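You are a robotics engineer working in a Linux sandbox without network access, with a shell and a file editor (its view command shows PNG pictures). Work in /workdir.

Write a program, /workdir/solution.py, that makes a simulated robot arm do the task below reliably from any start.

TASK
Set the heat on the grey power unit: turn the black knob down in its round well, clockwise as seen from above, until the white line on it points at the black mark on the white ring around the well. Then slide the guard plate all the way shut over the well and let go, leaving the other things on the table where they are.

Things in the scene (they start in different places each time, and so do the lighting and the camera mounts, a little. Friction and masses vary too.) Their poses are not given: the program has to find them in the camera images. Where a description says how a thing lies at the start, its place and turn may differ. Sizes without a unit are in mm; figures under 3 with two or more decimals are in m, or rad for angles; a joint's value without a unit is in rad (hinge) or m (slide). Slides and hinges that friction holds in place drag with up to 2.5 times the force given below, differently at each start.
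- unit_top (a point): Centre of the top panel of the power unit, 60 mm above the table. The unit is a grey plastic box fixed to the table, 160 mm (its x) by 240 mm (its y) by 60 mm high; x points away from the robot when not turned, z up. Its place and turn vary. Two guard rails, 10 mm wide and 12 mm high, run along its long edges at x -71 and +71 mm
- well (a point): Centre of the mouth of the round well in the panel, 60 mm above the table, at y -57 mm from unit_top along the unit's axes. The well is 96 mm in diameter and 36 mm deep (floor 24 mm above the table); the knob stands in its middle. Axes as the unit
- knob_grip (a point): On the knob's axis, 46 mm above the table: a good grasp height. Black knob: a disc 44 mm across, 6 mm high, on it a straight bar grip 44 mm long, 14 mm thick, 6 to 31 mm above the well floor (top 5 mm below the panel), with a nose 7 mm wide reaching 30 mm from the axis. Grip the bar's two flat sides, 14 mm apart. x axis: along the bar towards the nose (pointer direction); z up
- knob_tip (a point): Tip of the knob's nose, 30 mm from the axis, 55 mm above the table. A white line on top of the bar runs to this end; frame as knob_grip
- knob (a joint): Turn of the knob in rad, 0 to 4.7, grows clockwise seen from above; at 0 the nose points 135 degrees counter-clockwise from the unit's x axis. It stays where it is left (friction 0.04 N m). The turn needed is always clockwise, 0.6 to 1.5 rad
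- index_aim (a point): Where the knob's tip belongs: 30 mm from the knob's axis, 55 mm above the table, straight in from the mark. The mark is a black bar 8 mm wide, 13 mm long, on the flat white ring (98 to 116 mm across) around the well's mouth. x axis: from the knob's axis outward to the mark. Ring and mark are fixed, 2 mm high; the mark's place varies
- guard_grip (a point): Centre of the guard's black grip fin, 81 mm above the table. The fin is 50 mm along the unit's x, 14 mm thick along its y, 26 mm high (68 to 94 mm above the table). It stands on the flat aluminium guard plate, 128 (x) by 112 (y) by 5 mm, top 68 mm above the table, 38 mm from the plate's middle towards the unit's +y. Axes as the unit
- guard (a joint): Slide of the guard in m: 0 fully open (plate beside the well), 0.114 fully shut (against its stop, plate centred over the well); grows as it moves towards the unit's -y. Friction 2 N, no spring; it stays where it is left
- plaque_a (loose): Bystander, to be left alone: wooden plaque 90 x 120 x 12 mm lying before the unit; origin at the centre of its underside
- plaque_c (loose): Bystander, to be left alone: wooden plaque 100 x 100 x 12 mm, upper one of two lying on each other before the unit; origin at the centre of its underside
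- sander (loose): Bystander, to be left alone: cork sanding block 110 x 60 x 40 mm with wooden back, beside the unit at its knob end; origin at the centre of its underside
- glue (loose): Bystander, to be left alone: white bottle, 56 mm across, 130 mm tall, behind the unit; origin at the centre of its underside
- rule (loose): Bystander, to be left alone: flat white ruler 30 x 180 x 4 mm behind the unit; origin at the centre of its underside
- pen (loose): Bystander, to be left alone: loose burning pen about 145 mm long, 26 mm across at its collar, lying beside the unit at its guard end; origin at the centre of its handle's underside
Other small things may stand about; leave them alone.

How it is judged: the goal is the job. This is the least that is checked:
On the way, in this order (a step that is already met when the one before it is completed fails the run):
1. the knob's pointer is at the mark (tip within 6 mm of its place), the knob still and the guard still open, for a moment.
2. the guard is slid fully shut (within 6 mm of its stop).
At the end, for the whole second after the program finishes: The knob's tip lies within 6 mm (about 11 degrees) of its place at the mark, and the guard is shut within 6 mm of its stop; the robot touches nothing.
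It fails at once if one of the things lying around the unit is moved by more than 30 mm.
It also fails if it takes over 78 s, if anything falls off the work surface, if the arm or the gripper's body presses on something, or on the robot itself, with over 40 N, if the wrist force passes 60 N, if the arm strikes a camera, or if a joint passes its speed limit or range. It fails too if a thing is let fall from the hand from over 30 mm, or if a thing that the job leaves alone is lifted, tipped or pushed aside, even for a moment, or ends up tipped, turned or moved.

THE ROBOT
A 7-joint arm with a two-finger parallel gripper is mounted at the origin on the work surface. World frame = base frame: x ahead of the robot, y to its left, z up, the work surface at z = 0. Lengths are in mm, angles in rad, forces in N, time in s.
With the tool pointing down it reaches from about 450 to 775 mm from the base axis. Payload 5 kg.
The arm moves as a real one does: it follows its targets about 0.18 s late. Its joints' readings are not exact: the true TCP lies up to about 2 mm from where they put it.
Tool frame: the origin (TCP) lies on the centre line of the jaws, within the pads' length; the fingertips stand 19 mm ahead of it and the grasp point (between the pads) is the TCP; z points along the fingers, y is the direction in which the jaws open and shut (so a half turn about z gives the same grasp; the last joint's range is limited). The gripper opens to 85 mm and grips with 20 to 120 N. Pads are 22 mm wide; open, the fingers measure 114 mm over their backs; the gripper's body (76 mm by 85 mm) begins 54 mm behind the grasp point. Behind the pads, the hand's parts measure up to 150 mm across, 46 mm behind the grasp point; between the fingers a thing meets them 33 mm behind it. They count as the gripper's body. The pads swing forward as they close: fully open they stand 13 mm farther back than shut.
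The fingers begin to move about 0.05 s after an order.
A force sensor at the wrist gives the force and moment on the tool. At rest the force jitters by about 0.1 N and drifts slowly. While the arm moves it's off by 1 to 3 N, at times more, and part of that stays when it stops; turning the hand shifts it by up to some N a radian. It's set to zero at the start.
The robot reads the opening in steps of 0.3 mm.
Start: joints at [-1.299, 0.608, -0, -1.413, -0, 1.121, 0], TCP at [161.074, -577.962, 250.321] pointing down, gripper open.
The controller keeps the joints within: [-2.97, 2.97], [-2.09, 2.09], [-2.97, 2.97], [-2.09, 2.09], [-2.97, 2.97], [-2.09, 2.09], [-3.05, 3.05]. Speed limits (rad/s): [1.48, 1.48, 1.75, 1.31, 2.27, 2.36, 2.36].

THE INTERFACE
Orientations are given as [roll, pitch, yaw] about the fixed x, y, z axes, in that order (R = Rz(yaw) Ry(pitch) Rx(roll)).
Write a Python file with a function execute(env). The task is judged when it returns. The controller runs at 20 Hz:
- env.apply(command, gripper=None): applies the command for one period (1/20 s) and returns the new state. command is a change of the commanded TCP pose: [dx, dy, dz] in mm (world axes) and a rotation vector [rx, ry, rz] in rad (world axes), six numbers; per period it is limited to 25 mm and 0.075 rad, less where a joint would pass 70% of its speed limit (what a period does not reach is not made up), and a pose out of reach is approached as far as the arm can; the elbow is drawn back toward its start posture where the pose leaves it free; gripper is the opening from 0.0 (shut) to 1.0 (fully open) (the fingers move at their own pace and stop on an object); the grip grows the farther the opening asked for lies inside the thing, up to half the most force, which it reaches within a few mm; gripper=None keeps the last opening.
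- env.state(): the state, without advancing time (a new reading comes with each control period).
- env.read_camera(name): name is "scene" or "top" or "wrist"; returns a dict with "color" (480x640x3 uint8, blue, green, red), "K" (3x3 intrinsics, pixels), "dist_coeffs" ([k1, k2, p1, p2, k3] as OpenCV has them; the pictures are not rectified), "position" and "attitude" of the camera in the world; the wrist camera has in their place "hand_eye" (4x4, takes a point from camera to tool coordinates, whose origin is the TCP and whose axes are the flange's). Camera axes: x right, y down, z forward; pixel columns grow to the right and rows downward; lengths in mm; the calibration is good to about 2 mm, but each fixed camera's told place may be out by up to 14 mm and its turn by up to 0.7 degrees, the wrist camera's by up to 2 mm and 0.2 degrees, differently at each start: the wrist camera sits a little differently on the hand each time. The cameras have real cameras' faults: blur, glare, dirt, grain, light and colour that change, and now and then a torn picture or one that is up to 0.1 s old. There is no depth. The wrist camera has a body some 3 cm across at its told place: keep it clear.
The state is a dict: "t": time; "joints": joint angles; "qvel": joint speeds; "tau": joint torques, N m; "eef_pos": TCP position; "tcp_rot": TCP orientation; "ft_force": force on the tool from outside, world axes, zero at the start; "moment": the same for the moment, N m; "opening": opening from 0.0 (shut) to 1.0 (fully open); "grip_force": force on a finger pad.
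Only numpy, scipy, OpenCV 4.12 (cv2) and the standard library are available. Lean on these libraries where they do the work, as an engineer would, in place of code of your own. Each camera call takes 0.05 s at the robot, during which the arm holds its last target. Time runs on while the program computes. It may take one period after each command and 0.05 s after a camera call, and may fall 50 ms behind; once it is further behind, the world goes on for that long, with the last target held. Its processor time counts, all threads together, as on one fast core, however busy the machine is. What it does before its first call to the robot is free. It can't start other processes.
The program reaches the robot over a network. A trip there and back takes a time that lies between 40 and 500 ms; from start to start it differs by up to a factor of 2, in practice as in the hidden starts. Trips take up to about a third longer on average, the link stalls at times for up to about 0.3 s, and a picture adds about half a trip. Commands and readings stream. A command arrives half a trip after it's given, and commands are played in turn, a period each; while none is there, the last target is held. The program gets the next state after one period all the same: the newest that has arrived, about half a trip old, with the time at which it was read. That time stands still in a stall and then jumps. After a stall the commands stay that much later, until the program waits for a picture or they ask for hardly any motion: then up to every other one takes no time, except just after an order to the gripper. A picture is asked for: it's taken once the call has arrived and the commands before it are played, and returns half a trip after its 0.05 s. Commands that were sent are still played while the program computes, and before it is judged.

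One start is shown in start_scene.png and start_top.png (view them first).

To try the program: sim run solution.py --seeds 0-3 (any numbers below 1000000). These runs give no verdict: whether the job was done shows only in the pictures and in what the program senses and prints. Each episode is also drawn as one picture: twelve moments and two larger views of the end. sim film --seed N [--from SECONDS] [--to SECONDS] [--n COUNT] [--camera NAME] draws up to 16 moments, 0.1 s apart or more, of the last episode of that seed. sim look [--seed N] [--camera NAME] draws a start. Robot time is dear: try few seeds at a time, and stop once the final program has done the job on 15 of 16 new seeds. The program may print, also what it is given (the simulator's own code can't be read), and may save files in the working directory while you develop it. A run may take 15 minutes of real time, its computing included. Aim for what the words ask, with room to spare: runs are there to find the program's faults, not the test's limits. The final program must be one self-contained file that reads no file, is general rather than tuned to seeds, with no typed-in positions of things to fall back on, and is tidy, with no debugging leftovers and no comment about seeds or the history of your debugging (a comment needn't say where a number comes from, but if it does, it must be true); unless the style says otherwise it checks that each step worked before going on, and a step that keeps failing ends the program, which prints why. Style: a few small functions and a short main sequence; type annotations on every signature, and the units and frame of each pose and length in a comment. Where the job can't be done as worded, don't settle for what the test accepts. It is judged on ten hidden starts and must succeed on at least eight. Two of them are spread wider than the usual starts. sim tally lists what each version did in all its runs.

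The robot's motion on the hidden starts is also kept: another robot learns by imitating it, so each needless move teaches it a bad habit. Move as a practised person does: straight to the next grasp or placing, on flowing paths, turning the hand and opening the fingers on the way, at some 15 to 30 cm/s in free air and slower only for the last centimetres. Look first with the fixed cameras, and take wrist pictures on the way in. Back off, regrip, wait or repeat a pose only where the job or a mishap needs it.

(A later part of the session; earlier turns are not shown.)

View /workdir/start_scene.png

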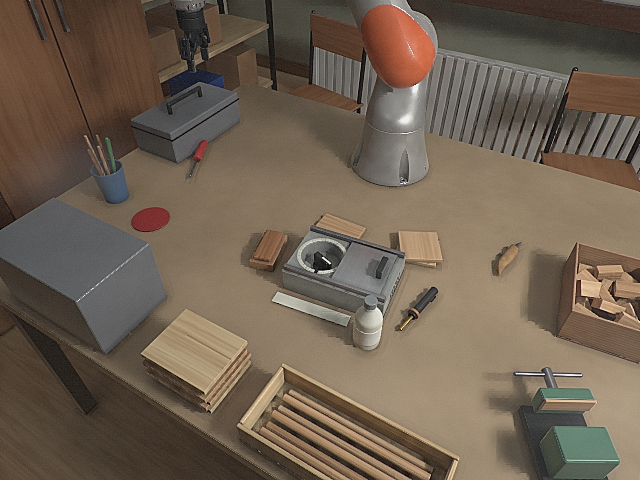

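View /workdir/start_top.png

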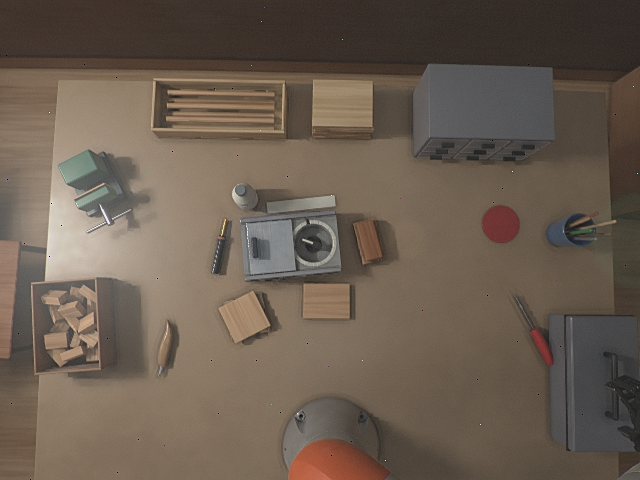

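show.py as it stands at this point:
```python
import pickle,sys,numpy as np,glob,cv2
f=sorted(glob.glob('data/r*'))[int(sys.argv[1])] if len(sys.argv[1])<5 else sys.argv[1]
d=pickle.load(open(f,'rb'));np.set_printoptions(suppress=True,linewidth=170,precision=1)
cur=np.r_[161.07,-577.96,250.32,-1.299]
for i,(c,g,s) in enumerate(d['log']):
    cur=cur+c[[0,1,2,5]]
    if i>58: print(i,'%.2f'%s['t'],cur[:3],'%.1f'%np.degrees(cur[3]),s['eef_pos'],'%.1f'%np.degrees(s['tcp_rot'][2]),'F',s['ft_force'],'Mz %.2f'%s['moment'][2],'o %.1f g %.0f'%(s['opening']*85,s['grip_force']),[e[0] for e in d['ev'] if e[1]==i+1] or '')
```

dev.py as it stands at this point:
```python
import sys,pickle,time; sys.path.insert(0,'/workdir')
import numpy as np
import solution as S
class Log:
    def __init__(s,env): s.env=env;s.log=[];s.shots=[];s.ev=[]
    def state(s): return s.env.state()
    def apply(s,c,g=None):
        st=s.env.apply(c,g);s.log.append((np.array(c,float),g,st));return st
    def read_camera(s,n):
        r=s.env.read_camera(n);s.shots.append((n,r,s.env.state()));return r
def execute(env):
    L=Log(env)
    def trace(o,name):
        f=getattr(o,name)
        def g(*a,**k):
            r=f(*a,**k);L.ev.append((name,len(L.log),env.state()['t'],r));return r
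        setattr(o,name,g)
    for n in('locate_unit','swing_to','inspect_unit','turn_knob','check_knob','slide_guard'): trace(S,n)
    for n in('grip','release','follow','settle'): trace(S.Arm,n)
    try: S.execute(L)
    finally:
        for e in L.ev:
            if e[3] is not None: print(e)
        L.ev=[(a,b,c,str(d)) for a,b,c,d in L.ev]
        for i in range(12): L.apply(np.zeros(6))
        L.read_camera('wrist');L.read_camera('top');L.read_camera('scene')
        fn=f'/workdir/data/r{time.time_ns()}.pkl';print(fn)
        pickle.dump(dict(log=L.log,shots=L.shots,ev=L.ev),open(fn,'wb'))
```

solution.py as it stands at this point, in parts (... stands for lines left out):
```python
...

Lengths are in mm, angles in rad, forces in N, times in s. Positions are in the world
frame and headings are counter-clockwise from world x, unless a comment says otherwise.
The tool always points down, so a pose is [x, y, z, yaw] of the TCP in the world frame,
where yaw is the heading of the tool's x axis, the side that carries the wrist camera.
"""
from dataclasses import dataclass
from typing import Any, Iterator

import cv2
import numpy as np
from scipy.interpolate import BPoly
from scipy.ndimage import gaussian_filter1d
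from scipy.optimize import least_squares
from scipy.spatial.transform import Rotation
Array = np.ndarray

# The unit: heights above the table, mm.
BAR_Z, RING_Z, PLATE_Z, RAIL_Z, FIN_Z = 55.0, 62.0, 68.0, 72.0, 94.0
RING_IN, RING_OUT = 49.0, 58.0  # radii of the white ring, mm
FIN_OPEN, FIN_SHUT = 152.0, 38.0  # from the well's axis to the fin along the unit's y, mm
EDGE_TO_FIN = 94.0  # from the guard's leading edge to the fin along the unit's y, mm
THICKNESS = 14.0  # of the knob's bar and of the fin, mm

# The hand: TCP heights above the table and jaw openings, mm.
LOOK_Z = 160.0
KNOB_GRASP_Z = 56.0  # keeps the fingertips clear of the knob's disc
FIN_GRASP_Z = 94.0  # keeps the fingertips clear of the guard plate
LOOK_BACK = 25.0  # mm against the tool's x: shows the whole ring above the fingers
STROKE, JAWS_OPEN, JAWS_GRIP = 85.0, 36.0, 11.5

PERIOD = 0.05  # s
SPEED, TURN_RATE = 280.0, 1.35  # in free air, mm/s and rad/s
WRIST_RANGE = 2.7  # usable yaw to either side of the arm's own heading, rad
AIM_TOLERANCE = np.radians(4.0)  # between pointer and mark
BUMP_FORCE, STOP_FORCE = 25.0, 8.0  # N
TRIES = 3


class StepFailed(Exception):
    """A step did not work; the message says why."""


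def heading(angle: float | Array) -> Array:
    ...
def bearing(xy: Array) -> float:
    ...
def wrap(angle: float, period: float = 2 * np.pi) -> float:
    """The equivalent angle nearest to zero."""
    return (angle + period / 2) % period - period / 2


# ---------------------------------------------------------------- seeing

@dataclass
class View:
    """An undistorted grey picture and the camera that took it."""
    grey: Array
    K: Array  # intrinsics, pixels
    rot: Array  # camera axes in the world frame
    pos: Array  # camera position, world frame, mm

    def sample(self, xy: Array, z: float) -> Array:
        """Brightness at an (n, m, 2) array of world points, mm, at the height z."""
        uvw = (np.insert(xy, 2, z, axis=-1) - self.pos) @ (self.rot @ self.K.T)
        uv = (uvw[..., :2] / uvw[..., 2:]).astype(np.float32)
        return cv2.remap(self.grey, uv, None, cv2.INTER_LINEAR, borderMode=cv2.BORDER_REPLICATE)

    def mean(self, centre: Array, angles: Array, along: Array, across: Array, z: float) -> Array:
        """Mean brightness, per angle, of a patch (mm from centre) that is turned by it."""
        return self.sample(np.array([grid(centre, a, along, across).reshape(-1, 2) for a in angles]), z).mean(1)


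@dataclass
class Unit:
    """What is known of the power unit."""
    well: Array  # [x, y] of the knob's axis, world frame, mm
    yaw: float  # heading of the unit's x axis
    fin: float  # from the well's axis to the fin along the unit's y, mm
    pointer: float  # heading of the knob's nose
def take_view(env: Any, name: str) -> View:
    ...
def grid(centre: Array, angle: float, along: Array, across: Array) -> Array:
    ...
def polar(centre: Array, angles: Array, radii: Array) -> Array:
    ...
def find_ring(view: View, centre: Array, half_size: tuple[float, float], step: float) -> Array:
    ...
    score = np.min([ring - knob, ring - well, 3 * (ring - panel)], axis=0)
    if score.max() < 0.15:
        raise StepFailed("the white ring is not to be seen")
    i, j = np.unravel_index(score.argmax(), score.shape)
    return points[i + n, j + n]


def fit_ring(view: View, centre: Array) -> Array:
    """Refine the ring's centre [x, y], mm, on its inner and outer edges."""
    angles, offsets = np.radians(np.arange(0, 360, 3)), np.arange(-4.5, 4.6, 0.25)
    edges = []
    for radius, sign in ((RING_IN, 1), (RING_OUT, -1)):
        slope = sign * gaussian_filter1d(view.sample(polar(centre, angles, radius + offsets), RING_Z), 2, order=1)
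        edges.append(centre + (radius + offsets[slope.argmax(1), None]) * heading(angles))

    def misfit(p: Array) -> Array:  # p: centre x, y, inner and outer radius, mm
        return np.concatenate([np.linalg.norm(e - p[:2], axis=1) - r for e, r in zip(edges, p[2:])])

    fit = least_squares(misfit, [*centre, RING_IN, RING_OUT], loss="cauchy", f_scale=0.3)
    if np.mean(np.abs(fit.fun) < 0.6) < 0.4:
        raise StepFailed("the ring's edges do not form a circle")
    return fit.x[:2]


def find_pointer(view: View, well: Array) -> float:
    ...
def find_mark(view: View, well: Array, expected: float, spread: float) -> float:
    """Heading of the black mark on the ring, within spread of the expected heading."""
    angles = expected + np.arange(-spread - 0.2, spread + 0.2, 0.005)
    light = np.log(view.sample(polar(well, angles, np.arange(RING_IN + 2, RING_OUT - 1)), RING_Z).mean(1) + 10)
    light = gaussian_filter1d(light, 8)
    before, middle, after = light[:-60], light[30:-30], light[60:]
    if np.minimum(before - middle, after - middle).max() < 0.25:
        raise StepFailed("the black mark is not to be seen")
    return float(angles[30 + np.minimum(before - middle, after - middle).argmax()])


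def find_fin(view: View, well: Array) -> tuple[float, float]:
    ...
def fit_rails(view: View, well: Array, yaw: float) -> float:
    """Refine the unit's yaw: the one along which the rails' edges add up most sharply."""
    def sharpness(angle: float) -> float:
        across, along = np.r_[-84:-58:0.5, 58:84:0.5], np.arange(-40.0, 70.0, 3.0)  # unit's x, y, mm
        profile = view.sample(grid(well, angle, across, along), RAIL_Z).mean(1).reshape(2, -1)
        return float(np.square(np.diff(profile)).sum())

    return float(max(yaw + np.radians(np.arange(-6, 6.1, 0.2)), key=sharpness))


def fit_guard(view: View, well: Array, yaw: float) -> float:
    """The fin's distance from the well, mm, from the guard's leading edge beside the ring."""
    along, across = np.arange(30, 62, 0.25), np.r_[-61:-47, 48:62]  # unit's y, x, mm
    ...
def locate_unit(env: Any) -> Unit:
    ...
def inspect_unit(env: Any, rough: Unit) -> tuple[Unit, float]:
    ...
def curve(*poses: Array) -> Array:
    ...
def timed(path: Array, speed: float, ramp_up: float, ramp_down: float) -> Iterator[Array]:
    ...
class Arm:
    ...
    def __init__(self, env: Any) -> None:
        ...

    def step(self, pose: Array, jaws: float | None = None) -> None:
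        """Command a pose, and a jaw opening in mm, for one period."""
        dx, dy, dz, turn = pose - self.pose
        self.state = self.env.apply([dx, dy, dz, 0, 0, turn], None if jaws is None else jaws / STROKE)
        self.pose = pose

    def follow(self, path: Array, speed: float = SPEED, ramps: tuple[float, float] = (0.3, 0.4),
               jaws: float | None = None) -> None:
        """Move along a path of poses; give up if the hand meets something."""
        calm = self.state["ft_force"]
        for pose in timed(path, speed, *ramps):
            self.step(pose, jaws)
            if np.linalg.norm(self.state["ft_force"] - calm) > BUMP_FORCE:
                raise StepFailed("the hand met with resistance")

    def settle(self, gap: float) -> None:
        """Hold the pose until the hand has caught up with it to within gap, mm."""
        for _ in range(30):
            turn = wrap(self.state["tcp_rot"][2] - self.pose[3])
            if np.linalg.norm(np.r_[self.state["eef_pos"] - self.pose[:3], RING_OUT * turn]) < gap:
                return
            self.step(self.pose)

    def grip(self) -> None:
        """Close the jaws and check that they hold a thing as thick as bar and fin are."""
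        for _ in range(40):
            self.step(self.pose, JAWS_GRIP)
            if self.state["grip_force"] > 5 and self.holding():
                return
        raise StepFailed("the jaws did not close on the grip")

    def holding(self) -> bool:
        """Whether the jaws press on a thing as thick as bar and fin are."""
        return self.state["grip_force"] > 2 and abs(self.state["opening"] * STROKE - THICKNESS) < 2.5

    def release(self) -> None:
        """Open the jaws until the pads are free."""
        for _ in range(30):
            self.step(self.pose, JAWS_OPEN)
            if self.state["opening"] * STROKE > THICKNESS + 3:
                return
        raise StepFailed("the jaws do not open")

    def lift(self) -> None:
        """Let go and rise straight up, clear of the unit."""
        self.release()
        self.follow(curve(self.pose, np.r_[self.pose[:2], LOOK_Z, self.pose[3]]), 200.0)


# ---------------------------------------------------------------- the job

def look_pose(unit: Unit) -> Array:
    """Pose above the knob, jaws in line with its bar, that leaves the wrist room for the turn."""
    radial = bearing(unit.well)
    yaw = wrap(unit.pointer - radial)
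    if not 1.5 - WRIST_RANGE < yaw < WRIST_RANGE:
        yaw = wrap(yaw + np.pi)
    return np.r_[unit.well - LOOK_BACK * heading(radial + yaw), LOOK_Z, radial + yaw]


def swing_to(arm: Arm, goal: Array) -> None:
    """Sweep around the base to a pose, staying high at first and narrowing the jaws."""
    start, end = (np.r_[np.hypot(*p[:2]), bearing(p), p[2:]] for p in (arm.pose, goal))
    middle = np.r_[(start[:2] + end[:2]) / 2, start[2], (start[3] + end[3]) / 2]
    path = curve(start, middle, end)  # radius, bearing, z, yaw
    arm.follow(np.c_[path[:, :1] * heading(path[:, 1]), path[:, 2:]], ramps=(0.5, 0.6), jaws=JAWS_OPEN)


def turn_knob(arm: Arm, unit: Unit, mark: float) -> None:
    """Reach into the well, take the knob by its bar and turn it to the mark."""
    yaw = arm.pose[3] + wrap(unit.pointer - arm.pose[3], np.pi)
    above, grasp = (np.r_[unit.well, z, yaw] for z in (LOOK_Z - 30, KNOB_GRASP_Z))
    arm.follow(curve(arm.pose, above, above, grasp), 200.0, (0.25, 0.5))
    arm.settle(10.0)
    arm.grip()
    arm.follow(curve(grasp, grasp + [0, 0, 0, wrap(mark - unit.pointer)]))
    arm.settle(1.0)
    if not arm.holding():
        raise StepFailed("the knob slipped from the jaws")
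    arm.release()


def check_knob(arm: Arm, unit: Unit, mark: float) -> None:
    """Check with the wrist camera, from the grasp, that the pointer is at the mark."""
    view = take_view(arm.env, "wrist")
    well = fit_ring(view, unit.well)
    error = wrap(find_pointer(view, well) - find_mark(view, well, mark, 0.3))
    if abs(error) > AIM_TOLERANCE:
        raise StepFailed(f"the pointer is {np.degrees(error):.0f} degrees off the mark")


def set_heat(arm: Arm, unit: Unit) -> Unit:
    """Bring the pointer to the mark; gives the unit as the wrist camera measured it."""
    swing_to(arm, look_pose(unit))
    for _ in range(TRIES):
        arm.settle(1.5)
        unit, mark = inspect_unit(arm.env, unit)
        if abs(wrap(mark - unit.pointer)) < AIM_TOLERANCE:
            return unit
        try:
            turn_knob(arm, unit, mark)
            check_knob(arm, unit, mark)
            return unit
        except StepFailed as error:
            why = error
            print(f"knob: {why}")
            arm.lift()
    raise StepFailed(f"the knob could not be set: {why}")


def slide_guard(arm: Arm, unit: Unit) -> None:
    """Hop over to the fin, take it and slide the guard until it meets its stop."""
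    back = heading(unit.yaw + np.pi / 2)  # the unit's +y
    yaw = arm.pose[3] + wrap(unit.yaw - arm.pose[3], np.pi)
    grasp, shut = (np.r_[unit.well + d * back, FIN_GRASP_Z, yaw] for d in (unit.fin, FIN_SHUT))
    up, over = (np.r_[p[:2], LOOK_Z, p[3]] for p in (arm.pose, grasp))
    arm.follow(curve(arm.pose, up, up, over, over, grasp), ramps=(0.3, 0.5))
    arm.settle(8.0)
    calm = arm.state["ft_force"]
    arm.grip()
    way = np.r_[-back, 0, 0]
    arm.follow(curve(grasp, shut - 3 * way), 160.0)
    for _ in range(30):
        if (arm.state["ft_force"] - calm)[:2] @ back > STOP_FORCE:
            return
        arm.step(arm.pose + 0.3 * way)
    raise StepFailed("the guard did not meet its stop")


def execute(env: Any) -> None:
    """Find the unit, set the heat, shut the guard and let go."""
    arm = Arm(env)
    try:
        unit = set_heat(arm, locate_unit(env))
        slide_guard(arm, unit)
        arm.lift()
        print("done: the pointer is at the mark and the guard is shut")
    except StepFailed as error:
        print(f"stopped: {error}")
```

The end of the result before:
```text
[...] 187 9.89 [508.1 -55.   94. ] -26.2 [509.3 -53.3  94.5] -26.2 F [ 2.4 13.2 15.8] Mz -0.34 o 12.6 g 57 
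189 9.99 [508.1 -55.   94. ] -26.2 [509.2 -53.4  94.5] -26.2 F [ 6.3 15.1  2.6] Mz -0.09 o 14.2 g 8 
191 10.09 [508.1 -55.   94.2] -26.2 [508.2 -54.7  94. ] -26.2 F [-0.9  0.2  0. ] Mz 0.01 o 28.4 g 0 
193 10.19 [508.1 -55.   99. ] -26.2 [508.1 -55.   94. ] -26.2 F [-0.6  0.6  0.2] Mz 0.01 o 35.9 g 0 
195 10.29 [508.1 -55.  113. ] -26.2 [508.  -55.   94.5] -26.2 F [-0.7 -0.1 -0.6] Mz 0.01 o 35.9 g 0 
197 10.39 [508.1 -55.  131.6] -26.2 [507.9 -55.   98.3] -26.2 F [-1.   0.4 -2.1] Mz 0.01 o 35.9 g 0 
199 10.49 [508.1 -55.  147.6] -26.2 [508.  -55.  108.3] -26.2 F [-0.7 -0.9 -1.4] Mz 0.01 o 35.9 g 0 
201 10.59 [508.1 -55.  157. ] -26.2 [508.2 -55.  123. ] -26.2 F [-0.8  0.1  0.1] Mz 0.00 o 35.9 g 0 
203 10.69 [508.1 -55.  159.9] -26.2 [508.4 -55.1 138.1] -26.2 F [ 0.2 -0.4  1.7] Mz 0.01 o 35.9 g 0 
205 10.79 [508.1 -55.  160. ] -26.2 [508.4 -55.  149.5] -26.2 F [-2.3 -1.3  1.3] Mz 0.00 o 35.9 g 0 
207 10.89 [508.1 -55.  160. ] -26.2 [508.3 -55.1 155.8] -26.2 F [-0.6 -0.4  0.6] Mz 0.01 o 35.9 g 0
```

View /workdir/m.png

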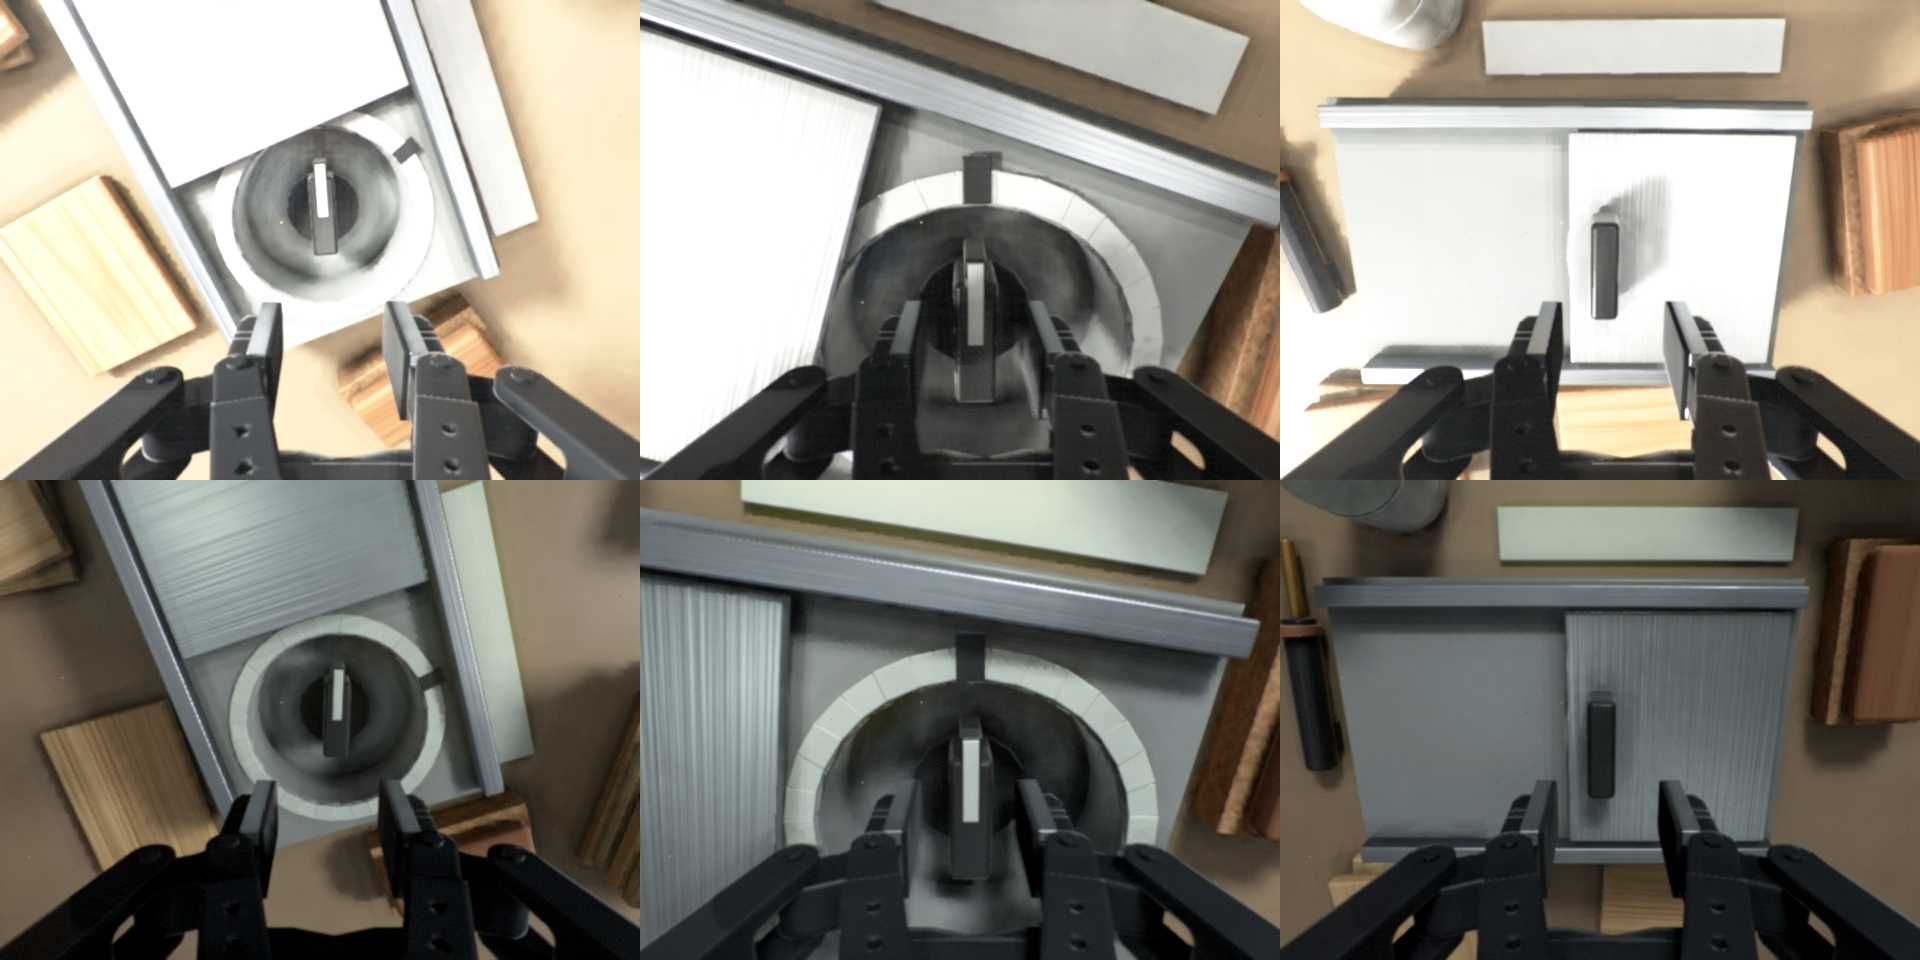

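```bash
cd /workdir; cat > grab3.py <<'E'
import sys,pickle,time; sys.path.insert(0,'/workdir')
import solution as S
def execute(env):
    tops=[env.read_camera('top') for i in range(20)]
    arm=S.Arm(env);u=S.locate_unit(env);S.swing_to(arm,S.look_pose(u));arm.settle(1)
    w=[(env.read_camera('wrist'),env.state()) for i in range(40)]
    pickle.dump((tops,w),open(f'/workdir/data/m{time.time_ns()}.pkl','wb'))
E
sim run grab3.py --seeds 20-21 | grep seed; cat > t4.py <<'E'
import solution as S, pickle,glob,time,numpy as np,cv2
class Env:
    def __init__(s,shot,st=None): s.shot,s.st=shot,st
    def read_camera(s,n): return s.shot
    def state(s): return s.st
D=np.degrees;bad=[]
for f in sorted(glob.glob('data/m*')):
    tops,ws=pickle.load(open(f,'rb'))
    for shots in(tops,[w[0] for w in ws]):
        I=np.array([cv2.GaussianBlur(s['color'][...,1],(5,5),0) for s in shots],float);m=np.median(I,0)
        e=np.array([np.mean(np.abs(i*m.mean()/i.mean()-m)>20) for i in I]);print(e.round(3))
        bad+=[shots[k]['color'] for k in np.where(e>.004)[0]]
    r=[]
    for t in tops: u=S.locate_unit(Env(t));r.append([*u.well,D(u.yaw),u.fin,D(u.pointer)])
    print(np.median(r,0),np.ptp(r,axis=0));r=[]
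    for w in ws: v,m=S.inspect_unit(Env(*w),u);r.append([*v.well,D(v.yaw),v.fin,D(v.pointer),D(m)])
    print(np.median(r,0),np.ptp(r,axis=0))
print(len(bad))
if bad: cv2.imwrite('m.png',np.hstack(bad[:3]))
E
python3 t4.py
```

```text
seed 20: ran (13.97 s)
seed 21: ran (14.5 s, 0.08 s of it while the program computed)
seed 20 drawn, picture: /workdir/pics/film_12_20.png
seed 21 drawn, picture: /workdir/pics/film_12_21.png
[0. 0. 0. 0. 0. 0. 0. 0. 0. 0. 0. 0. 0. 0. 0. 0. 0. 0. 0. 0.]
[0.003 0.    0.    0.    0.    0.    0.    0.    0.    0.    0.    0.
 0.    0.    0.    0.    0.    0.    0.    0.    0.    0.    0.    0.
 0.    0.    0.    0.    0.    0.    0.    0.    0.    0.    0.    0.
 0.    0.    0.    0.   ]
[ 482. -126.  -43.  142.    8.] [0.  0.  1.  0.  0.5]
[ 471.78424129 -139.31392174  -44.          143.75         17.
  -44.02000518] [0.05033412 0.21793518 0.         0.         0.         0.5729578 ]
[0.073 0.105 0.367 0.206 0.133 0.18  0.407 0.082 0.238 0.378 0.277 0.099
 0.364 0.217 0.136 0.174 0.414 0.084 0.074 0.325]
[0.001 0.    0.    0.    0.    0.    0.    0.    0.    0.    0.    0.
 0.    0.    0.    0.    0.    0.    0.    0.    0.    0.    0.    0.
 0.    0.    0.    0.    0.    0.    0.    0.    0.    0.    0.    0.
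 0.    0.    0.    0.   ]
[456.  -72.  -12.  146.   51.5] [0.  0.  1.  0.  0.5]
[457.99788105 -61.92304791 -11.8        146.5         55.5
  13.38760206] [0.0351965  0.23886059 0.         0.         0.5        0.2864789 ]
20
```

View /workdir/m.png

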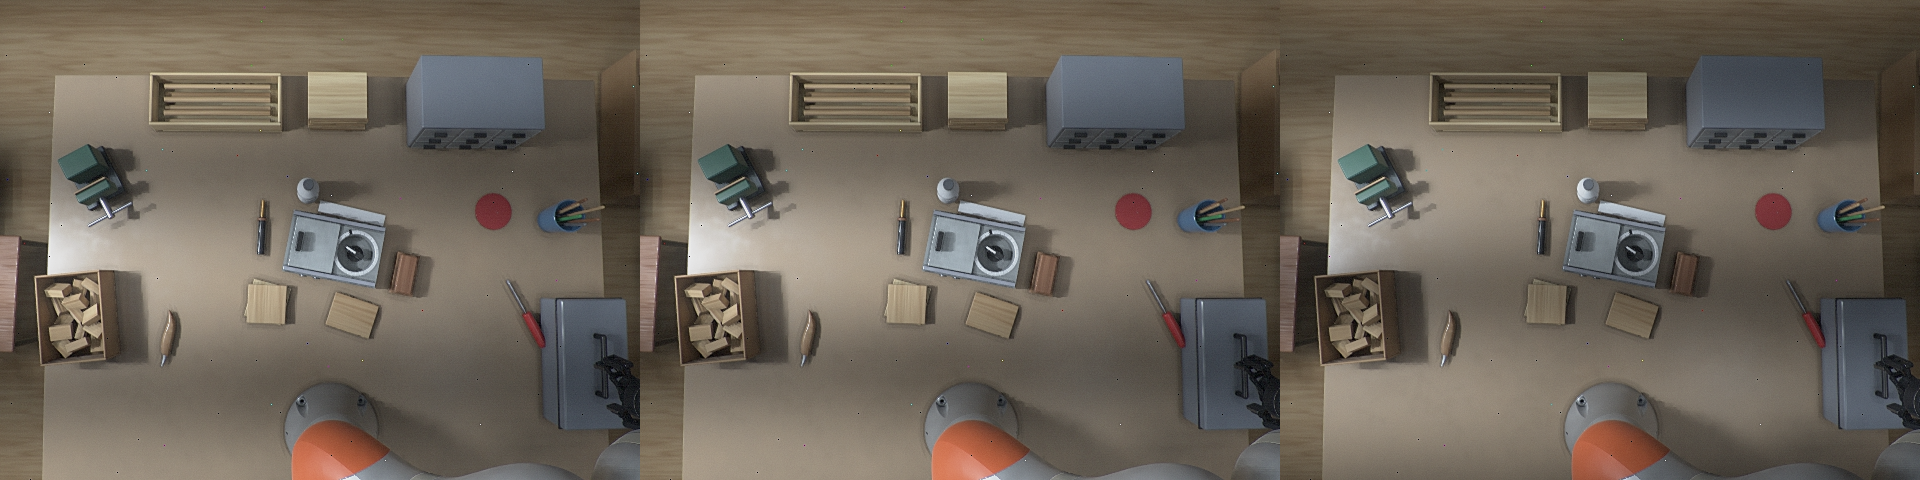

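```bash
cd /workdir; python3 - <<'E'
s=open('solution.py').read()
def rep(a,b):
    global s
    assert s.count(a)==1,a
    s=s.replace(a,b)
a=s.index('    def mean(self');b=s.index('@dataclass\nclass Unit')
s=s[:a].rstrip()+'\n\n\n'+s[b:]
rep('LOOK_Z = 160.0\n','LOOK_Z, CLEAR_Z = 160.0, 145.0\n')
rep('85.0, 36.0, 11.5','85.0, 36.0, 12.5')
rep('BUMP_FORCE, STOP_FORCE = 25.0, 8.0  # N\n','''BUMP_FORCE = 35.0  # N: more than any step of the job needs
STOP_FORCE = 10.0  # N: more than the guard's friction
''')
rep('''def fit_ring(view: View, centre: Array) -> Array:
    """Refine the ring's centre [x, y], mm, on its inner and outer edges."""
    angles, offsets = np.radians(np.arange(0, 360, 3)), np.arange(-4.5, 4.6, 0.25)
''','''def fit_ring(view: View, centre: Array, middle: float = 0.0, spread: float = np.pi) -> Array:
    """Refine the ring's centre [x, y], mm, on its edges within spread of the heading middle."""
    angles, offsets = middle + np.arange(-spread, spread, 0.04), np.arange(-4.5, 4.6, 0.25)
''')
rep('''    before, middle, after = light[:-60], light[30:-30], light[60:]
    if np.minimum(before - middle, after - middle).max() < 0.25:
        raise StepFailed("the black mark is not to be seen")
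    return float(angles[30 + np.minimum(before - middle, after - middle).argmax()])
''','''    dip = np.minimum(light[:-60], light[60:]) - light[30:-30]
    if dip.max() < 0.25:
        raise StepFailed("the black mark is not to be seen")
    return float(angles[30 + dip.argmax()])
''')
rep('np.arange(-6, 6.1, 0.2)','np.arange(-8, 8.1, 0.2)')
a=s.index('    def follow(')
s=s[:a]+'''    def follow(self, path: Array, speed: float = SPEED, ramps: tuple[float, float] = (0.3, 0.4),
               jaws: float | None = None) -> None:
        """Move along a path of poses at speed, mm/s; give up if the hand meets resistance."""
        for pose in timed(path, speed, *ramps):
            self.step(pose, jaws)
            if np.linalg.norm(self.state["ft_force"]) > BUMP_FORCE:
                raise StepFailed("the hand met with resistance")

    def wait(self, done: Callable[[], bool], patience: float, jaws: float | None = None) -> bool:
        """Hold the pose, with a jaw opening in mm, until done or for patience, s."""
        for _ in range(round(patience / PERIOD)):
            if done():
                return True
            self.step(self.pose, jaws)
        return done()

    def lag(self) -> float:
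        """How far the hand is from its commanded pose, mm, with its turn taken at the ring."""
        turn = wrap(self.state["tcp_rot"][2] - self.pose[3])
        return float(np.linalg.norm(np.r_[self.state["eef_pos"] - self.pose[:3], RING_OUT * turn]))

    def settle(self, gap: float) -> None:
        """Let the hand catch up with its commanded pose to within gap, mm."""
        self.wait(lambda: self.lag() < gap, 1.5)

    def holding(self) -> bool:
        """Whether the jaws press on a thing as thick as bar and fin are."""
        return self.state["grip_force"] > 5 and abs(self.state["opening"] * STROKE - THICKNESS) < 2.5

    def grip(self) -> None:
        """Close the jaws on bar or fin, then rest where it holds the hand, free of strain."""
        self.settle(6.0)
        if not self.wait(self.holding, 2.0, JAWS_GRIP):
            raise StepFailed("the jaws did not close on the grip")
        self.step(np.r_[self.state["eef_pos"], self.pose[3]])

    def release(self) -> None:
        """Open the jaws until the pads are free."""
        if not self.wait(lambda: self.state["opening"] * STROKE > THICKNESS + 2, 2.0, JAWS_OPEN):
            raise StepFailed("the jaws do not open")

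    def lift(self) -> None:
        """Let go and rise straight up, clear of the unit."""
        self.release()
        for pose in timed(curve(self.pose, np.r_[self.pose[:2], CLEAR_Z, self.pose[3]]), 200.0, 0.25, 0.3):
            self.step(pose)


# ---------------------------------------------------------------- the job

def look_pose(unit: Unit) -> Array:
    """Pose above the knob, jaws in line with its bar, that leaves the wrist room for the turn."""
    radial = bearing(unit.well)
    yaw = wrap(unit.pointer - radial)
    if not MAX_TURN - WRIST_RANGE < yaw < WRIST_RANGE:
        yaw = wrap(yaw + np.pi)
    return np.r_[unit.well - LOOK_BACK * heading(radial + yaw), LOOK_Z, radial + yaw]


def survey(arm: Arm, unit: Unit) -> tuple[Unit, float]:
    """Sweep around the base to above the knob; measure the unit and the mark's heading there."""
    start, end = (np.r_[np.hypot(*p[:2]), bearing(p), p[2:]] for p in (arm.pose, look_pose(unit)))
    middle = np.r_[(start[:2] + end[:2]) / 2, max(start[2], end[2]), (start[3] + end[3]) / 2]
    path = curve(start, middle, end)  # radius, bearing, z, yaw
    arm.follow(np.c_[path[:, :1] * heading(path[:, 1]), path[:, 2:]], ramps=(0.5, 0.6), jaws=JAWS_OPEN)
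    arm.settle(1.5)
    return inspect_unit(arm.env, unit)


def turn_knob(arm: Arm, unit: Unit, mark: float) -> None:
    """Reach into the well, take the knob by its bar, turn it to the mark and start to let go."""
    yaw = arm.pose[3] + wrap(unit.pointer - arm.pose[3], np.pi)
    above, grasp = (np.r_[unit.well, z, yaw] for z in (LOOK_Z - 30, KNOB_GRASP_Z))
    arm.follow(curve(arm.pose, above, above, grasp), 200.0, (0.25, 0.5))
    arm.grip()
    arm.follow(curve(arm.pose, arm.pose + [0, 0, 0, wrap(mark - unit.pointer)]))
    arm.settle(2.0)
    if not arm.holding():
        raise StepFailed("the knob slipped from the jaws")
    unit.pointer = mark
    arm.step(arm.pose, JAWS_OPEN)


def check_knob(arm: Arm, unit: Unit) -> None:
    """Check with the wrist camera, while the jaws open, that the pointer is at the mark."""
    view = take_view(arm.env, "wrist")
    well = fit_ring(view, unit.well, arm.pose[3], 1.2)
    error = wrap(find_pointer(view, well) - find_mark(view, well, unit.pointer, 0.3))
    if abs(error) > AIM_TOLERANCE:
        raise StepFailed(f"the pointer is {np.degrees(error):.0f} degrees off the mark")
    arm.release()


def set_heat(arm: Arm, unit: Unit) -> Unit:
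    """Bring the pointer to the mark; gives the unit as the wrist camera measured it."""
    unit, mark = survey(arm, unit)
    for _ in range(TRIES):
        try:
            turn_knob(arm, unit, mark)
            check_knob(arm, unit)
            return unit
        except StepFailed as error:
            print(f"knob: {error}")
        arm.lift()
        unit, mark = survey(arm, unit)
        if abs(wrap(mark - unit.pointer)) < AIM_TOLERANCE:
            return unit
    raise StepFailed("the knob could not be set")


def take_fin(arm: Arm, unit: Unit) -> None:
    """Hop over to the guard's fin and grip it."""
    yaw = arm.pose[3] + wrap(unit.yaw - arm.pose[3], np.pi)
    grasp = np.r_[unit.well + unit.fin * heading(unit.yaw + np.pi / 2), FIN_GRASP_Z, yaw]
    up, over = (np.r_[p[:2], CLEAR_Z, p[3]] for p in (arm.pose, grasp))
    arm.follow(curve(arm.pose, up, up, over, over, grasp), ramps=(0.3, 0.5))
    arm.grip()


def slide_guard(arm: Arm, unit: Unit) -> None:
    """Slide the gripped guard until it presses on its stop, at the place where that should be."""
    back = heading(unit.yaw + np.pi / 2)  # the unit's +y

    def fin() -> float:  # from the well's axis to the gripped fin along the unit's y, mm
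        return float((arm.state["eef_pos"][:2] - unit.well) @ back)

    def at_stop() -> bool:
        return arm.holding() and fin() < FIN_SHUT + 4 and arm.state["ft_force"][:2] @ back > STOP_FORCE

    try:
        for beyond in (2.5, 4.0, 5.5):  # mm past the stop, taken up by the give of arm and jaws
            travel = (arm.pose[:2] - unit.well) @ back - FIN_SHUT + beyond
            arm.follow(curve(arm.pose, arm.pose - np.r_[travel * back, 0, 0]), 170.0, (0.3, 0.5))
            if arm.wait(at_stop, 0.7):
                return
        raise StepFailed("the guard did not meet its stop")
    finally:
        unit.fin = fin()


def shut_guard(arm: Arm, unit: Unit) -> None:
    """Shut the guard and let go; after a missed fin, look at the unit again."""
    for _ in range(TRIES):
        try:
            take_fin(arm, unit)
            slide_guard(arm, unit)
            arm.lift()
            return
        except StepFailed as error:
            print(f"guard: {error}")
        missed = not arm.holding()
        arm.lift()
        if missed:
            unit, _ = survey(arm, unit)
    raise StepFailed("the guard could not be shut")


def execute(env: Any) -> None:
    """Find the unit, set the heat, shut the guard and let go."""
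    arm = Arm(env)
    try:
        unit = locate_unit(env)
        unit = set_heat(arm, unit)
        shut_guard(arm, unit)
        print("done: the pointer is at the mark and the guard is shut")
    except StepFailed as error:
        print(f"stopped: {error}")
'''
rep('import Any, Iterator','import Any, Callable, Iterator')
rep('THICKNESS = 14.0  # of the knob\'s bar and of the fin, mm\n','THICKNESS = 14.0  # of the knob\'s bar and of the fin, mm\nMAX_TURN = 1.5  # the most the knob has to turn, clockwise, rad\n')
open('solution.py','w').write(s)
d=open('dev.py').read().replace("'swing_to',","'take_fin','find_mark','find_pointer',").replace("if e[3] is not None: print(e)","if e[0]=='inspect_unit': print(e[2],e[3])\n        print('check err deg',np.degrees([e[3] for e in L.ev if e[0]=='find_pointer'][-1]-[e[3] for e in L.ev if e[0]=='find_mark'][-1]))")
open('dev.py','w').write(d)
E
sim run dev.py --seeds 2-5; python3 show.py -1 | sed -n '20,170p' | awk 'NR%2==0'
for s in $(seq 100 159); do sim look --seed $s --camera top; done > looks.txt
```

```text
seed 2: ran (13.57 s)
  peaks (forces smoothed over 0.04 s; joint_speed as a share of its limit): {'wrist_N': 32.56, 'joint_speed': 0.44}
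  printed:
    done: the pointer is at the mark and the guard is shut
    3.7833 (Unit(well=array([511.96200493,  -1.05406411]), yaw=-0.027925268031909173, fin=37.47349866475653, pointer=-0.043549768484320794), -0.043549768484320794)
    check err deg 0.28169683048886573
    /workdir/data/r1799213860542927910.pkl
seed 3: ran (13.57 s, 0.05 s of it while the program computed)
  peaks (forces smoothed over 0.04 s; joint_speed as a share of its limit): {'wrist_N': 23.93, 'joint_speed': 0.45}
  printed:
    done: the pointer is at the mark and the guard is shut
    3.7417 (Unit(well=array([566.90321476, -33.48512677]), yaw=0.13962634015954625, fin=36.642707276215496, pointer=0.1639969389957313), 0.1639969389957313)
    check err deg 0.10366754248013528
    /workdir/data/r1799213860247302377.pkl
seed 4: ran (14.61 s)
  peaks (forces smoothed over 0.04 s; joint_speed as a share of its limit): {'wrist_N': 26.85, 'joint_speed': 0.43}
  printed:
    done: the pointer is at the mark and the guard is shut
    3.7333 (Unit(well=array([512.31438828,  -3.22080439]), yaw=0.006981317007977236, fin=35.81712656032276, pointer=0.033284075016381975), 0.033284075016381975)
    check err deg 0.8794418741298701
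    /workdir/data/r1799213860777130476.pkl
seed 5: ran (15.92 s)
  peaks (forces smoothed over 0.04 s; joint_speed as a share of its limit): {'wrist_N': 32.39, 'joint_speed': 0.44}
  printed:
    done: the pointer is at the mark and the guard is shut
    3.6083 (Unit(well=array([502.70392878, -28.13722127]), yaw=-9.020562075079397e-17, fin=35.121096672245194, pointer=-0.03510336710468709), -0.03510336710468709)
    check err deg -0.27520411576847625
    /workdir/data/r1799213862249332458.pkl
seed 2 drawn, picture: /workdir/pics/film_16_2.png
seed 3 drawn, picture: /workdir/pics/film_16_3.png
seed 4 drawn, picture: /workdir/pics/film_16_4.png
seed 5 drawn, picture: /workdir/pics/film_16_5.png
4 run
79 4.36 [502.7 -28.1  59.6] 82.5 [502.7 -29.5  96.9] 82.4 F [ 1.6 -0.4  0.4] Mz 0.04 o 35.9 g 0 
81 4.46 [502.7 -28.1  56.3] 82.5 [502.8 -28.6  80.5] 82.4 F [ 0.8  0.9 -0. ] Mz 0.02 o 35.9 g 0 
83 4.56 [502.7 -28.1  56. ] 82.5 [502.7 -28.2  68.3] 82.5 F [ 0.2 -0.8 -1.1] Mz 0.05 o 35.9 g 0 ['follow']
85 4.66 [502.7 -28.1  56. ] 82.5 [502.7 -28.1  61.2] 82.5 F [ 1.1 -0.9 -1.1] Mz 0.05 o 35.9 g 0 ['settle']
87 4.76 [502.7 -28.1  56. ] 82.5 [502.6 -28.1  57.9] 82.5 F [ 0.4 -0.5 -0.3] Mz 0.05 o 35.9 g 0 
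89 4.86 [502.7 -28.1  56. ] 82.5 [502.7 -28.1  56.7] 82.5 F [ 0.3 -0.7 -0. ] Mz 0.04 o 30.0 g 0 
91 4.96 [502.7 -28.1  56. ] 82.5 [502.7 -28.1  56.2] 82.5 F [-0.4  0.1  4.3] Mz 0.00 o 15.3 g 3 
93 5.06 [502.  -28.   56.2] 82.5 [502.1 -28.1  56.2] 82.5 F [-11.5   1.4  22.2] Mz -0.07 o 13.1 g 34 ['grip']
95 5.16 [502.  -28.   56.2] 81.9 [502.1 -28.1  56.2] 82.5 F [-11.5   1.1  23.2] Mz -0.07 o 13.1 g 34 
97 5.26 [502.  -28.   56.2] 78.0 [502.  -28.   56.3] 82.5 F [-7.7  0.2 16.4] Mz -0.03 o 13.1 g 33 
99 5.36 [502.  -28.   56.2] 70.9 [501.9 -28.1  56.3] 82.0 F [-5.  -0.1 11.9] Mz 0.12 o 13.1 g 33 
101 5.46 [502.  -28.   56.2] 63.2 [501.9 -28.1  56.3] 79.6 F [-2.7 -0.7  9.2] Mz 0.14 o 13.1 g 33 
103 5.56 [502.  -28.   56.2] 55.4 [502.  -28.1  56.3] 74.7 F [ 0.6 -2.6  8.5] Mz 0.13 o 13.1 g 33 
105 5.66 [502.  -28.   56.2] 47.7 [502.2 -28.2  56.3] 68.1 F [ 1.7 -4.5  6.1] Mz 0.13 o 13.1 g 33 
107 5.76 [502.  -28.   56.2] 40.0 [502.4 -28.3  56.3] 60.8 F [ 4.8 -5.8  4.1] Mz 0.14 o 13.1 g 32 
109 5.86 [502.  -28.   56.2] 32.2 [502.6 -28.5  56.3] 53.2 F [ 7.5 -8.5  2.7] Mz 0.12 o 13.1 g 32 
111 5.96 [502.  -28.   56.2] 24.5 [502.7 -28.6  56.3] 45.5 F [  9.2 -10.9  -0.2] Mz 0.13 o 13.1 g 32 
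113 6.06 [502.  -28.   56.2] 16.7 [502.9 -28.8  56.3] 37.8 F [ 11.7 -14.   -3.4] Mz 0.17 o 13.1 g 32 
115 6.16 [502.  -28.   56.2] 9.1 [503.  -29.   56.3] 30.1 F [ 12.6 -16.1  -5.1] Mz 0.15 o 13.1 g 32 
117 6.26 [502.  -28.   56.2] 2.7 [503.1 -29.3  56.3] 22.3 F [ 12.8 -18.8  -7.4] Mz 0.15 o 13.1 g 32 
119 6.36 [502.  -28.   56.2] -1.0 [503.2 -29.5  56.3] 14.7 F [ 14.4 -22.4  -8.6] Mz 0.14 o 13.1 g 32 
121 6.46 [502.  -28.   56.2] -2.0 [503.2 -29.7  56.4] 7.8 F [ 14.  -25.   -9.4] Mz 0.13 o 13.1 g 32 
123 6.56 [502.  -28.   56.2] -2.0 [503.3 -29.9  56.4] 2.7 F [ 13.2 -27.8 -10.2] Mz 0.14 o 13.1 g 31 
125 6.66 [502.  -28.   56.2] -2.0 [503.3 -30.   56.4] -0.1 F [ 14.2 -27.9  -9.9] Mz 0.13 o 13.1 g 31 
127 6.76 [502.  -28.   56.2] -2.0 [503.3 -30.1  56.4] -1.3 F [ 12.9 -29.2 -10.6] Mz 0.12 o 13.1 g 31 
129 6.86 [502.  -28.   56.2] -2.0 [503.3 -30.   56.4] -1.8 F [ 13.3 -27.9 -11.3] Mz 0.13 o 13.1 g 31 
131 6.96 [502.  -28.   56.2] -2.0 [503.3 -30.   56.4] -2.0 F [ 13.3 -27.9 -11.1] Mz 0.12 o 13.1 g 31 
133 7.06 [502.  -28.   56.2] -2.0 [503.3 -30.   56.4] -2.1 F [ 13.1 -27.9 -11.2] Mz 0.13 o 13.1 g 31 
135 7.16 [502.  -28.   56.2] -2.0 [503.3 -30.   56.4] -2.1 F [ 13.1 -28.  -11.1] Mz 0.13 o 13.1 g 31 
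137 7.26 [502.  -28.   56.2] -2.0 [503.3 -30.   56.4] -2.1 F [ 13.2 -28.  -11.3] Mz 0.14 o 13.1 g 31 
139 7.36 [502.  -28.   56.2] -2.0 [503.3 -30.   56.4] -2.1 F [ 13.2 -27.9 -11.2] Mz 0.13 o 13.1 g 31 
141 7.46 [502.  -28.   56.2] -2.0 [503.3 -30.   56.4] -2.1 F [ 13.2 -28.  -11.2] Mz 0.13 o 13.1 g 31 
143 7.56 [502.  -28.   56.2] -2.0 [503.3 -30.   56.4] -2.1 F [ 13.4 -28.1 -11.1] Mz 0.13 o 13.1 g 31 
145 7.66 [502.  -28.   56.2] -2.0 [503.3 -30.   56.4] -2.1 F [ 13.3 -28.  -11. ] Mz 0.13 o 13.1 g 31 
147 7.76 [502.  -28.   56.2] -2.0 [503.3 -30.   56.4] -2.1 F [ 13.3 -27.9 -11.1] Mz 0.14 o 13.1 g 31 
149 7.86 [502.  -28.   56.2] -2.0 [503.3 -30.   56.4] -2.1 F [ 13.3 -27.9 -11.1] Mz 0.14 o 13.1 g 31 
151 7.96 [502.  -28.   56.2] -2.0 [503.3 -30.   56.4] -2.1 F [ 13.1 -27.9 -11.1] Mz 0.13 o 13.1 g 31 
153 8.06 [502.  -28.   56.2] -2.0 [503.3 -30.   56.4] -2.1 F [ 13.3 -27.7 -11. ] Mz 0.14 o 13.1 g 31 ['turn_knob', 'find_pointer', 'find_mark']
155 8.36 [502.  -28.   56.5] -2.0 [502.1 -28.1  56.2] -2.0 F [ 0.  -0.5 -0.1] Mz 0.01 o 35.9 g 0 
157 8.46 [502.  -28.   63.7] -2.0 [502.1 -28.   56.2] -2.0 F [ 0.1 -0.6 -0.4] Mz 0.02 o 35.9 g 0 
159 8.56 [502.1 -27.5  84.5] -2.0 [502.  -28.   56.7] -2.0 F [ 0.6  0.  -1.2] Mz 0.00 o 35.9 g 0 
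161 8.66 [502.1 -22.2 111.5] -1.9 [501.9 -28.   61.1] -2.0 F [ 0.1 -0.4 -2.1] Mz 0.01 o 35.9 g 0 
163 8.76 [502.2  -3.  131.2] -1.7 [502.  -27.5  74.3] -2.0 F [ 1.4 -1.3 -1. ] Mz 0.03 o 35.9 g 0 
165 8.86 [502.3  23.7 138.9] -1.3 [502.4 -24.   95.1] -2.0 F [ 0.2 -2.5 -0.1] Mz 0.02 o 35.9 g 0 
167 8.96 [502.4  51.7 140.8] -0.9 [502.9 -12.1 115.5] -1.8 F [ 0.1 -1.8  2.7] Mz 0.02 o 35.9 g 0 
169 9.06 [502.5  79.5 138.4] -0.5 [503.2   8.2 129.3] -1.5 F [-0.4 -2.   1.6] Mz 0.01 o 35.9 g 0 
171 9.16 [502.7 103.3 128.2] -0.1 [503.3  33.1 136.2] -1.1 F [-0.4 -1.   2.4] Mz 0.01 o 35.9 g 0 
173 9.26 [502.7 110.9 110.1] -0.0 [503.5  59.7 137.5] -0.7 F [-0.4 -0.5  1.1] Mz 0.01 o 35.9 g 0 
175 9.36 [502.7 111.4  98.4] -0.0 [503.6  84.3 132.1] -0.4 F [0.7 2.4 2.5] Mz 0.01 o 35.9 g 0 
177 9.46 [502.7 111.4  94.3] -0.0 [503.3 100.1 120.2] -0.1 F [-0.4  2.  -0.4] Mz 0.02 o 35.9 g 0 
179 9.56 [502.7 111.4  94. ] -0.0 [502.9 107.2 107.9] -0.0 F [ 0.3  0.1 -0.6] Mz 0.02 o 35.9 g 0 
181 9.66 [502.7 111.4  94. ] -0.0 [502.7 109.8  99.9] -0.0 F [ 0.1 -0.7 -0.3] Mz 0.01 o 35.9 g 0 
183 9.76 [502.7 111.4  94. ] -0.0 [502.7 110.7  96.2] -0.0 F [ 0.4 -0.6  0. ] Mz 0.01 o 35.9 g 0 
185 9.86 [502.7 111.4  94. ] -0.0 [502.7 111.2  94.8] -0.0 F [ 0.1 -0.4  0.2] Mz 0.01 o 35.9 g 0 
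187 9.96 [502.7 111.4  94. ] -0.0 [502.7 111.3  94.3] -0.0 F [ 0.  -0.5 -0.2] Mz 0.02 o 22.8 g 0 
189 10.06 [502.7 111.4  94. ] -0.0 [502.7 111.2  94.2] -0.0 F [-1.8 -3.3  9. ] Mz 0.00 o 13.1 g 33 
191 10.16 [502.7 111.1  94.2] -0.0 [502.7 111.2  94.2] -0.0 F [-2.1 -3.3  9.6] Mz 0.00 o 13.1 g 33 
193 10.26 [502.7 106.7  94.2] -0.0 [502.7 111.2  94.2] -0.0 F [-2.  -2.8  8.3] Mz 0.01 o 13.1 g 33 
195 10.36 [502.7  94.1  94.2] -0.0 [502.7 111.   94.3] 0.0 F [-1.7  3.1  5.7] Mz -0.01 o 13.1 g 33 
197 10.46 [502.7  77.2  94.2] -0.0 [502.8 108.6  94.3] 0.0 F [-1.4  5.2  3.9] Mz -0.04 o 13.1 g 33 
199 10.56 [502.7  60.2  94.2] -0.0 [502.8 100.6  94.3] 0.0 F [-1.6  4.4  3.4] Mz -0.03 o 13.1 g 33 
201 10.66 [502.7  43.2  94.2] -0.0 [502.9  87.5  94.3] 0.0 F [-0.1  4.5  1.7] Mz -0.02 o 13.1 g 33 
203 10.76 [502.7  27.6  94.2] -0.0 [503.1  72.   94.3] 0.0 F [2.2 5.2 0.6] Mz 0.00 o 13.1 g 33 
205 10.86 [502.7  16.   94.2] -0.0 [503.3  55.6  94.3] 0.0 F [ 3.4  4.  -1. ] Mz 0.02 o 13.1 g 33 
207 10.96 [502.7   9.5  94.2] -0.0 [503.6  39.7  94.3] 0.0 F [ 6.6  3.8 -1.1] Mz 0.04 o 13.1 g 33 
209 11.06 [502.7   7.5  94.2] -0.0 [503.7  26.2  94.4] -0.0 F [10.   3.1 -3.4] Mz 0.06 o 13.1 g 32 
211 11.16 [502.7   7.4  94.2] -0.0 [503.8  16.6  94.4] -0.0 F [12.   2.6 -5.7] Mz 0.08 o 13.1 g 32 
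213 11.26 [502.7   7.4  94.2] -0.0 [503.8  11.2  94.4] -0.0 F [12.3  3.1 -6.9] Mz 0.08 o 13.1 g 32 
215 11.36 [502.7   7.4  94.2] -0.0 [503.8   9.   94.4] 0.0 F [13.5  3.2 -7.8] Mz 0.05 o 13.1 g 32 
217 11.46 [502.7   7.4  94.2] -0.0 [503.8   8.1  94.4] 0.0 F [13.3  3.3 -7.5] Mz 0.05 o 13.1 g 32 
219 11.56 [502.7   7.4  94.2] -0.0 [503.8   7.8  94.4] 0.0 F [13.5  3.4 -7.6] Mz 0.04 o 13.1 g 32 
221 11.66 [502.7   7.4  94.2] -0.0 [503.8   7.7  94.4] 0.0 F [13.5  3.4 -7.5] Mz 0.04 o 13.1 g 32 
223 11.76 [502.7   7.4  94.2] -0.0 [503.8   7.6  94.4] 0.0 F [13.4  3.5 -7.6] Mz 0.04 o 13.1 g 32 
225 11.86 [502.7   7.4  94.2] -0.0 [503.8   7.6  94.4] 0.0 F [13.2  3.4 -7.6] Mz 0.04 o 13.1 g 32 
227 11.96 [502.7   7.3  94.2] -0.0 [503.8   7.6  94.4] 0.0 F [13.4  3.5 -7.7] Mz 0.04 o 13.1 g 32
```

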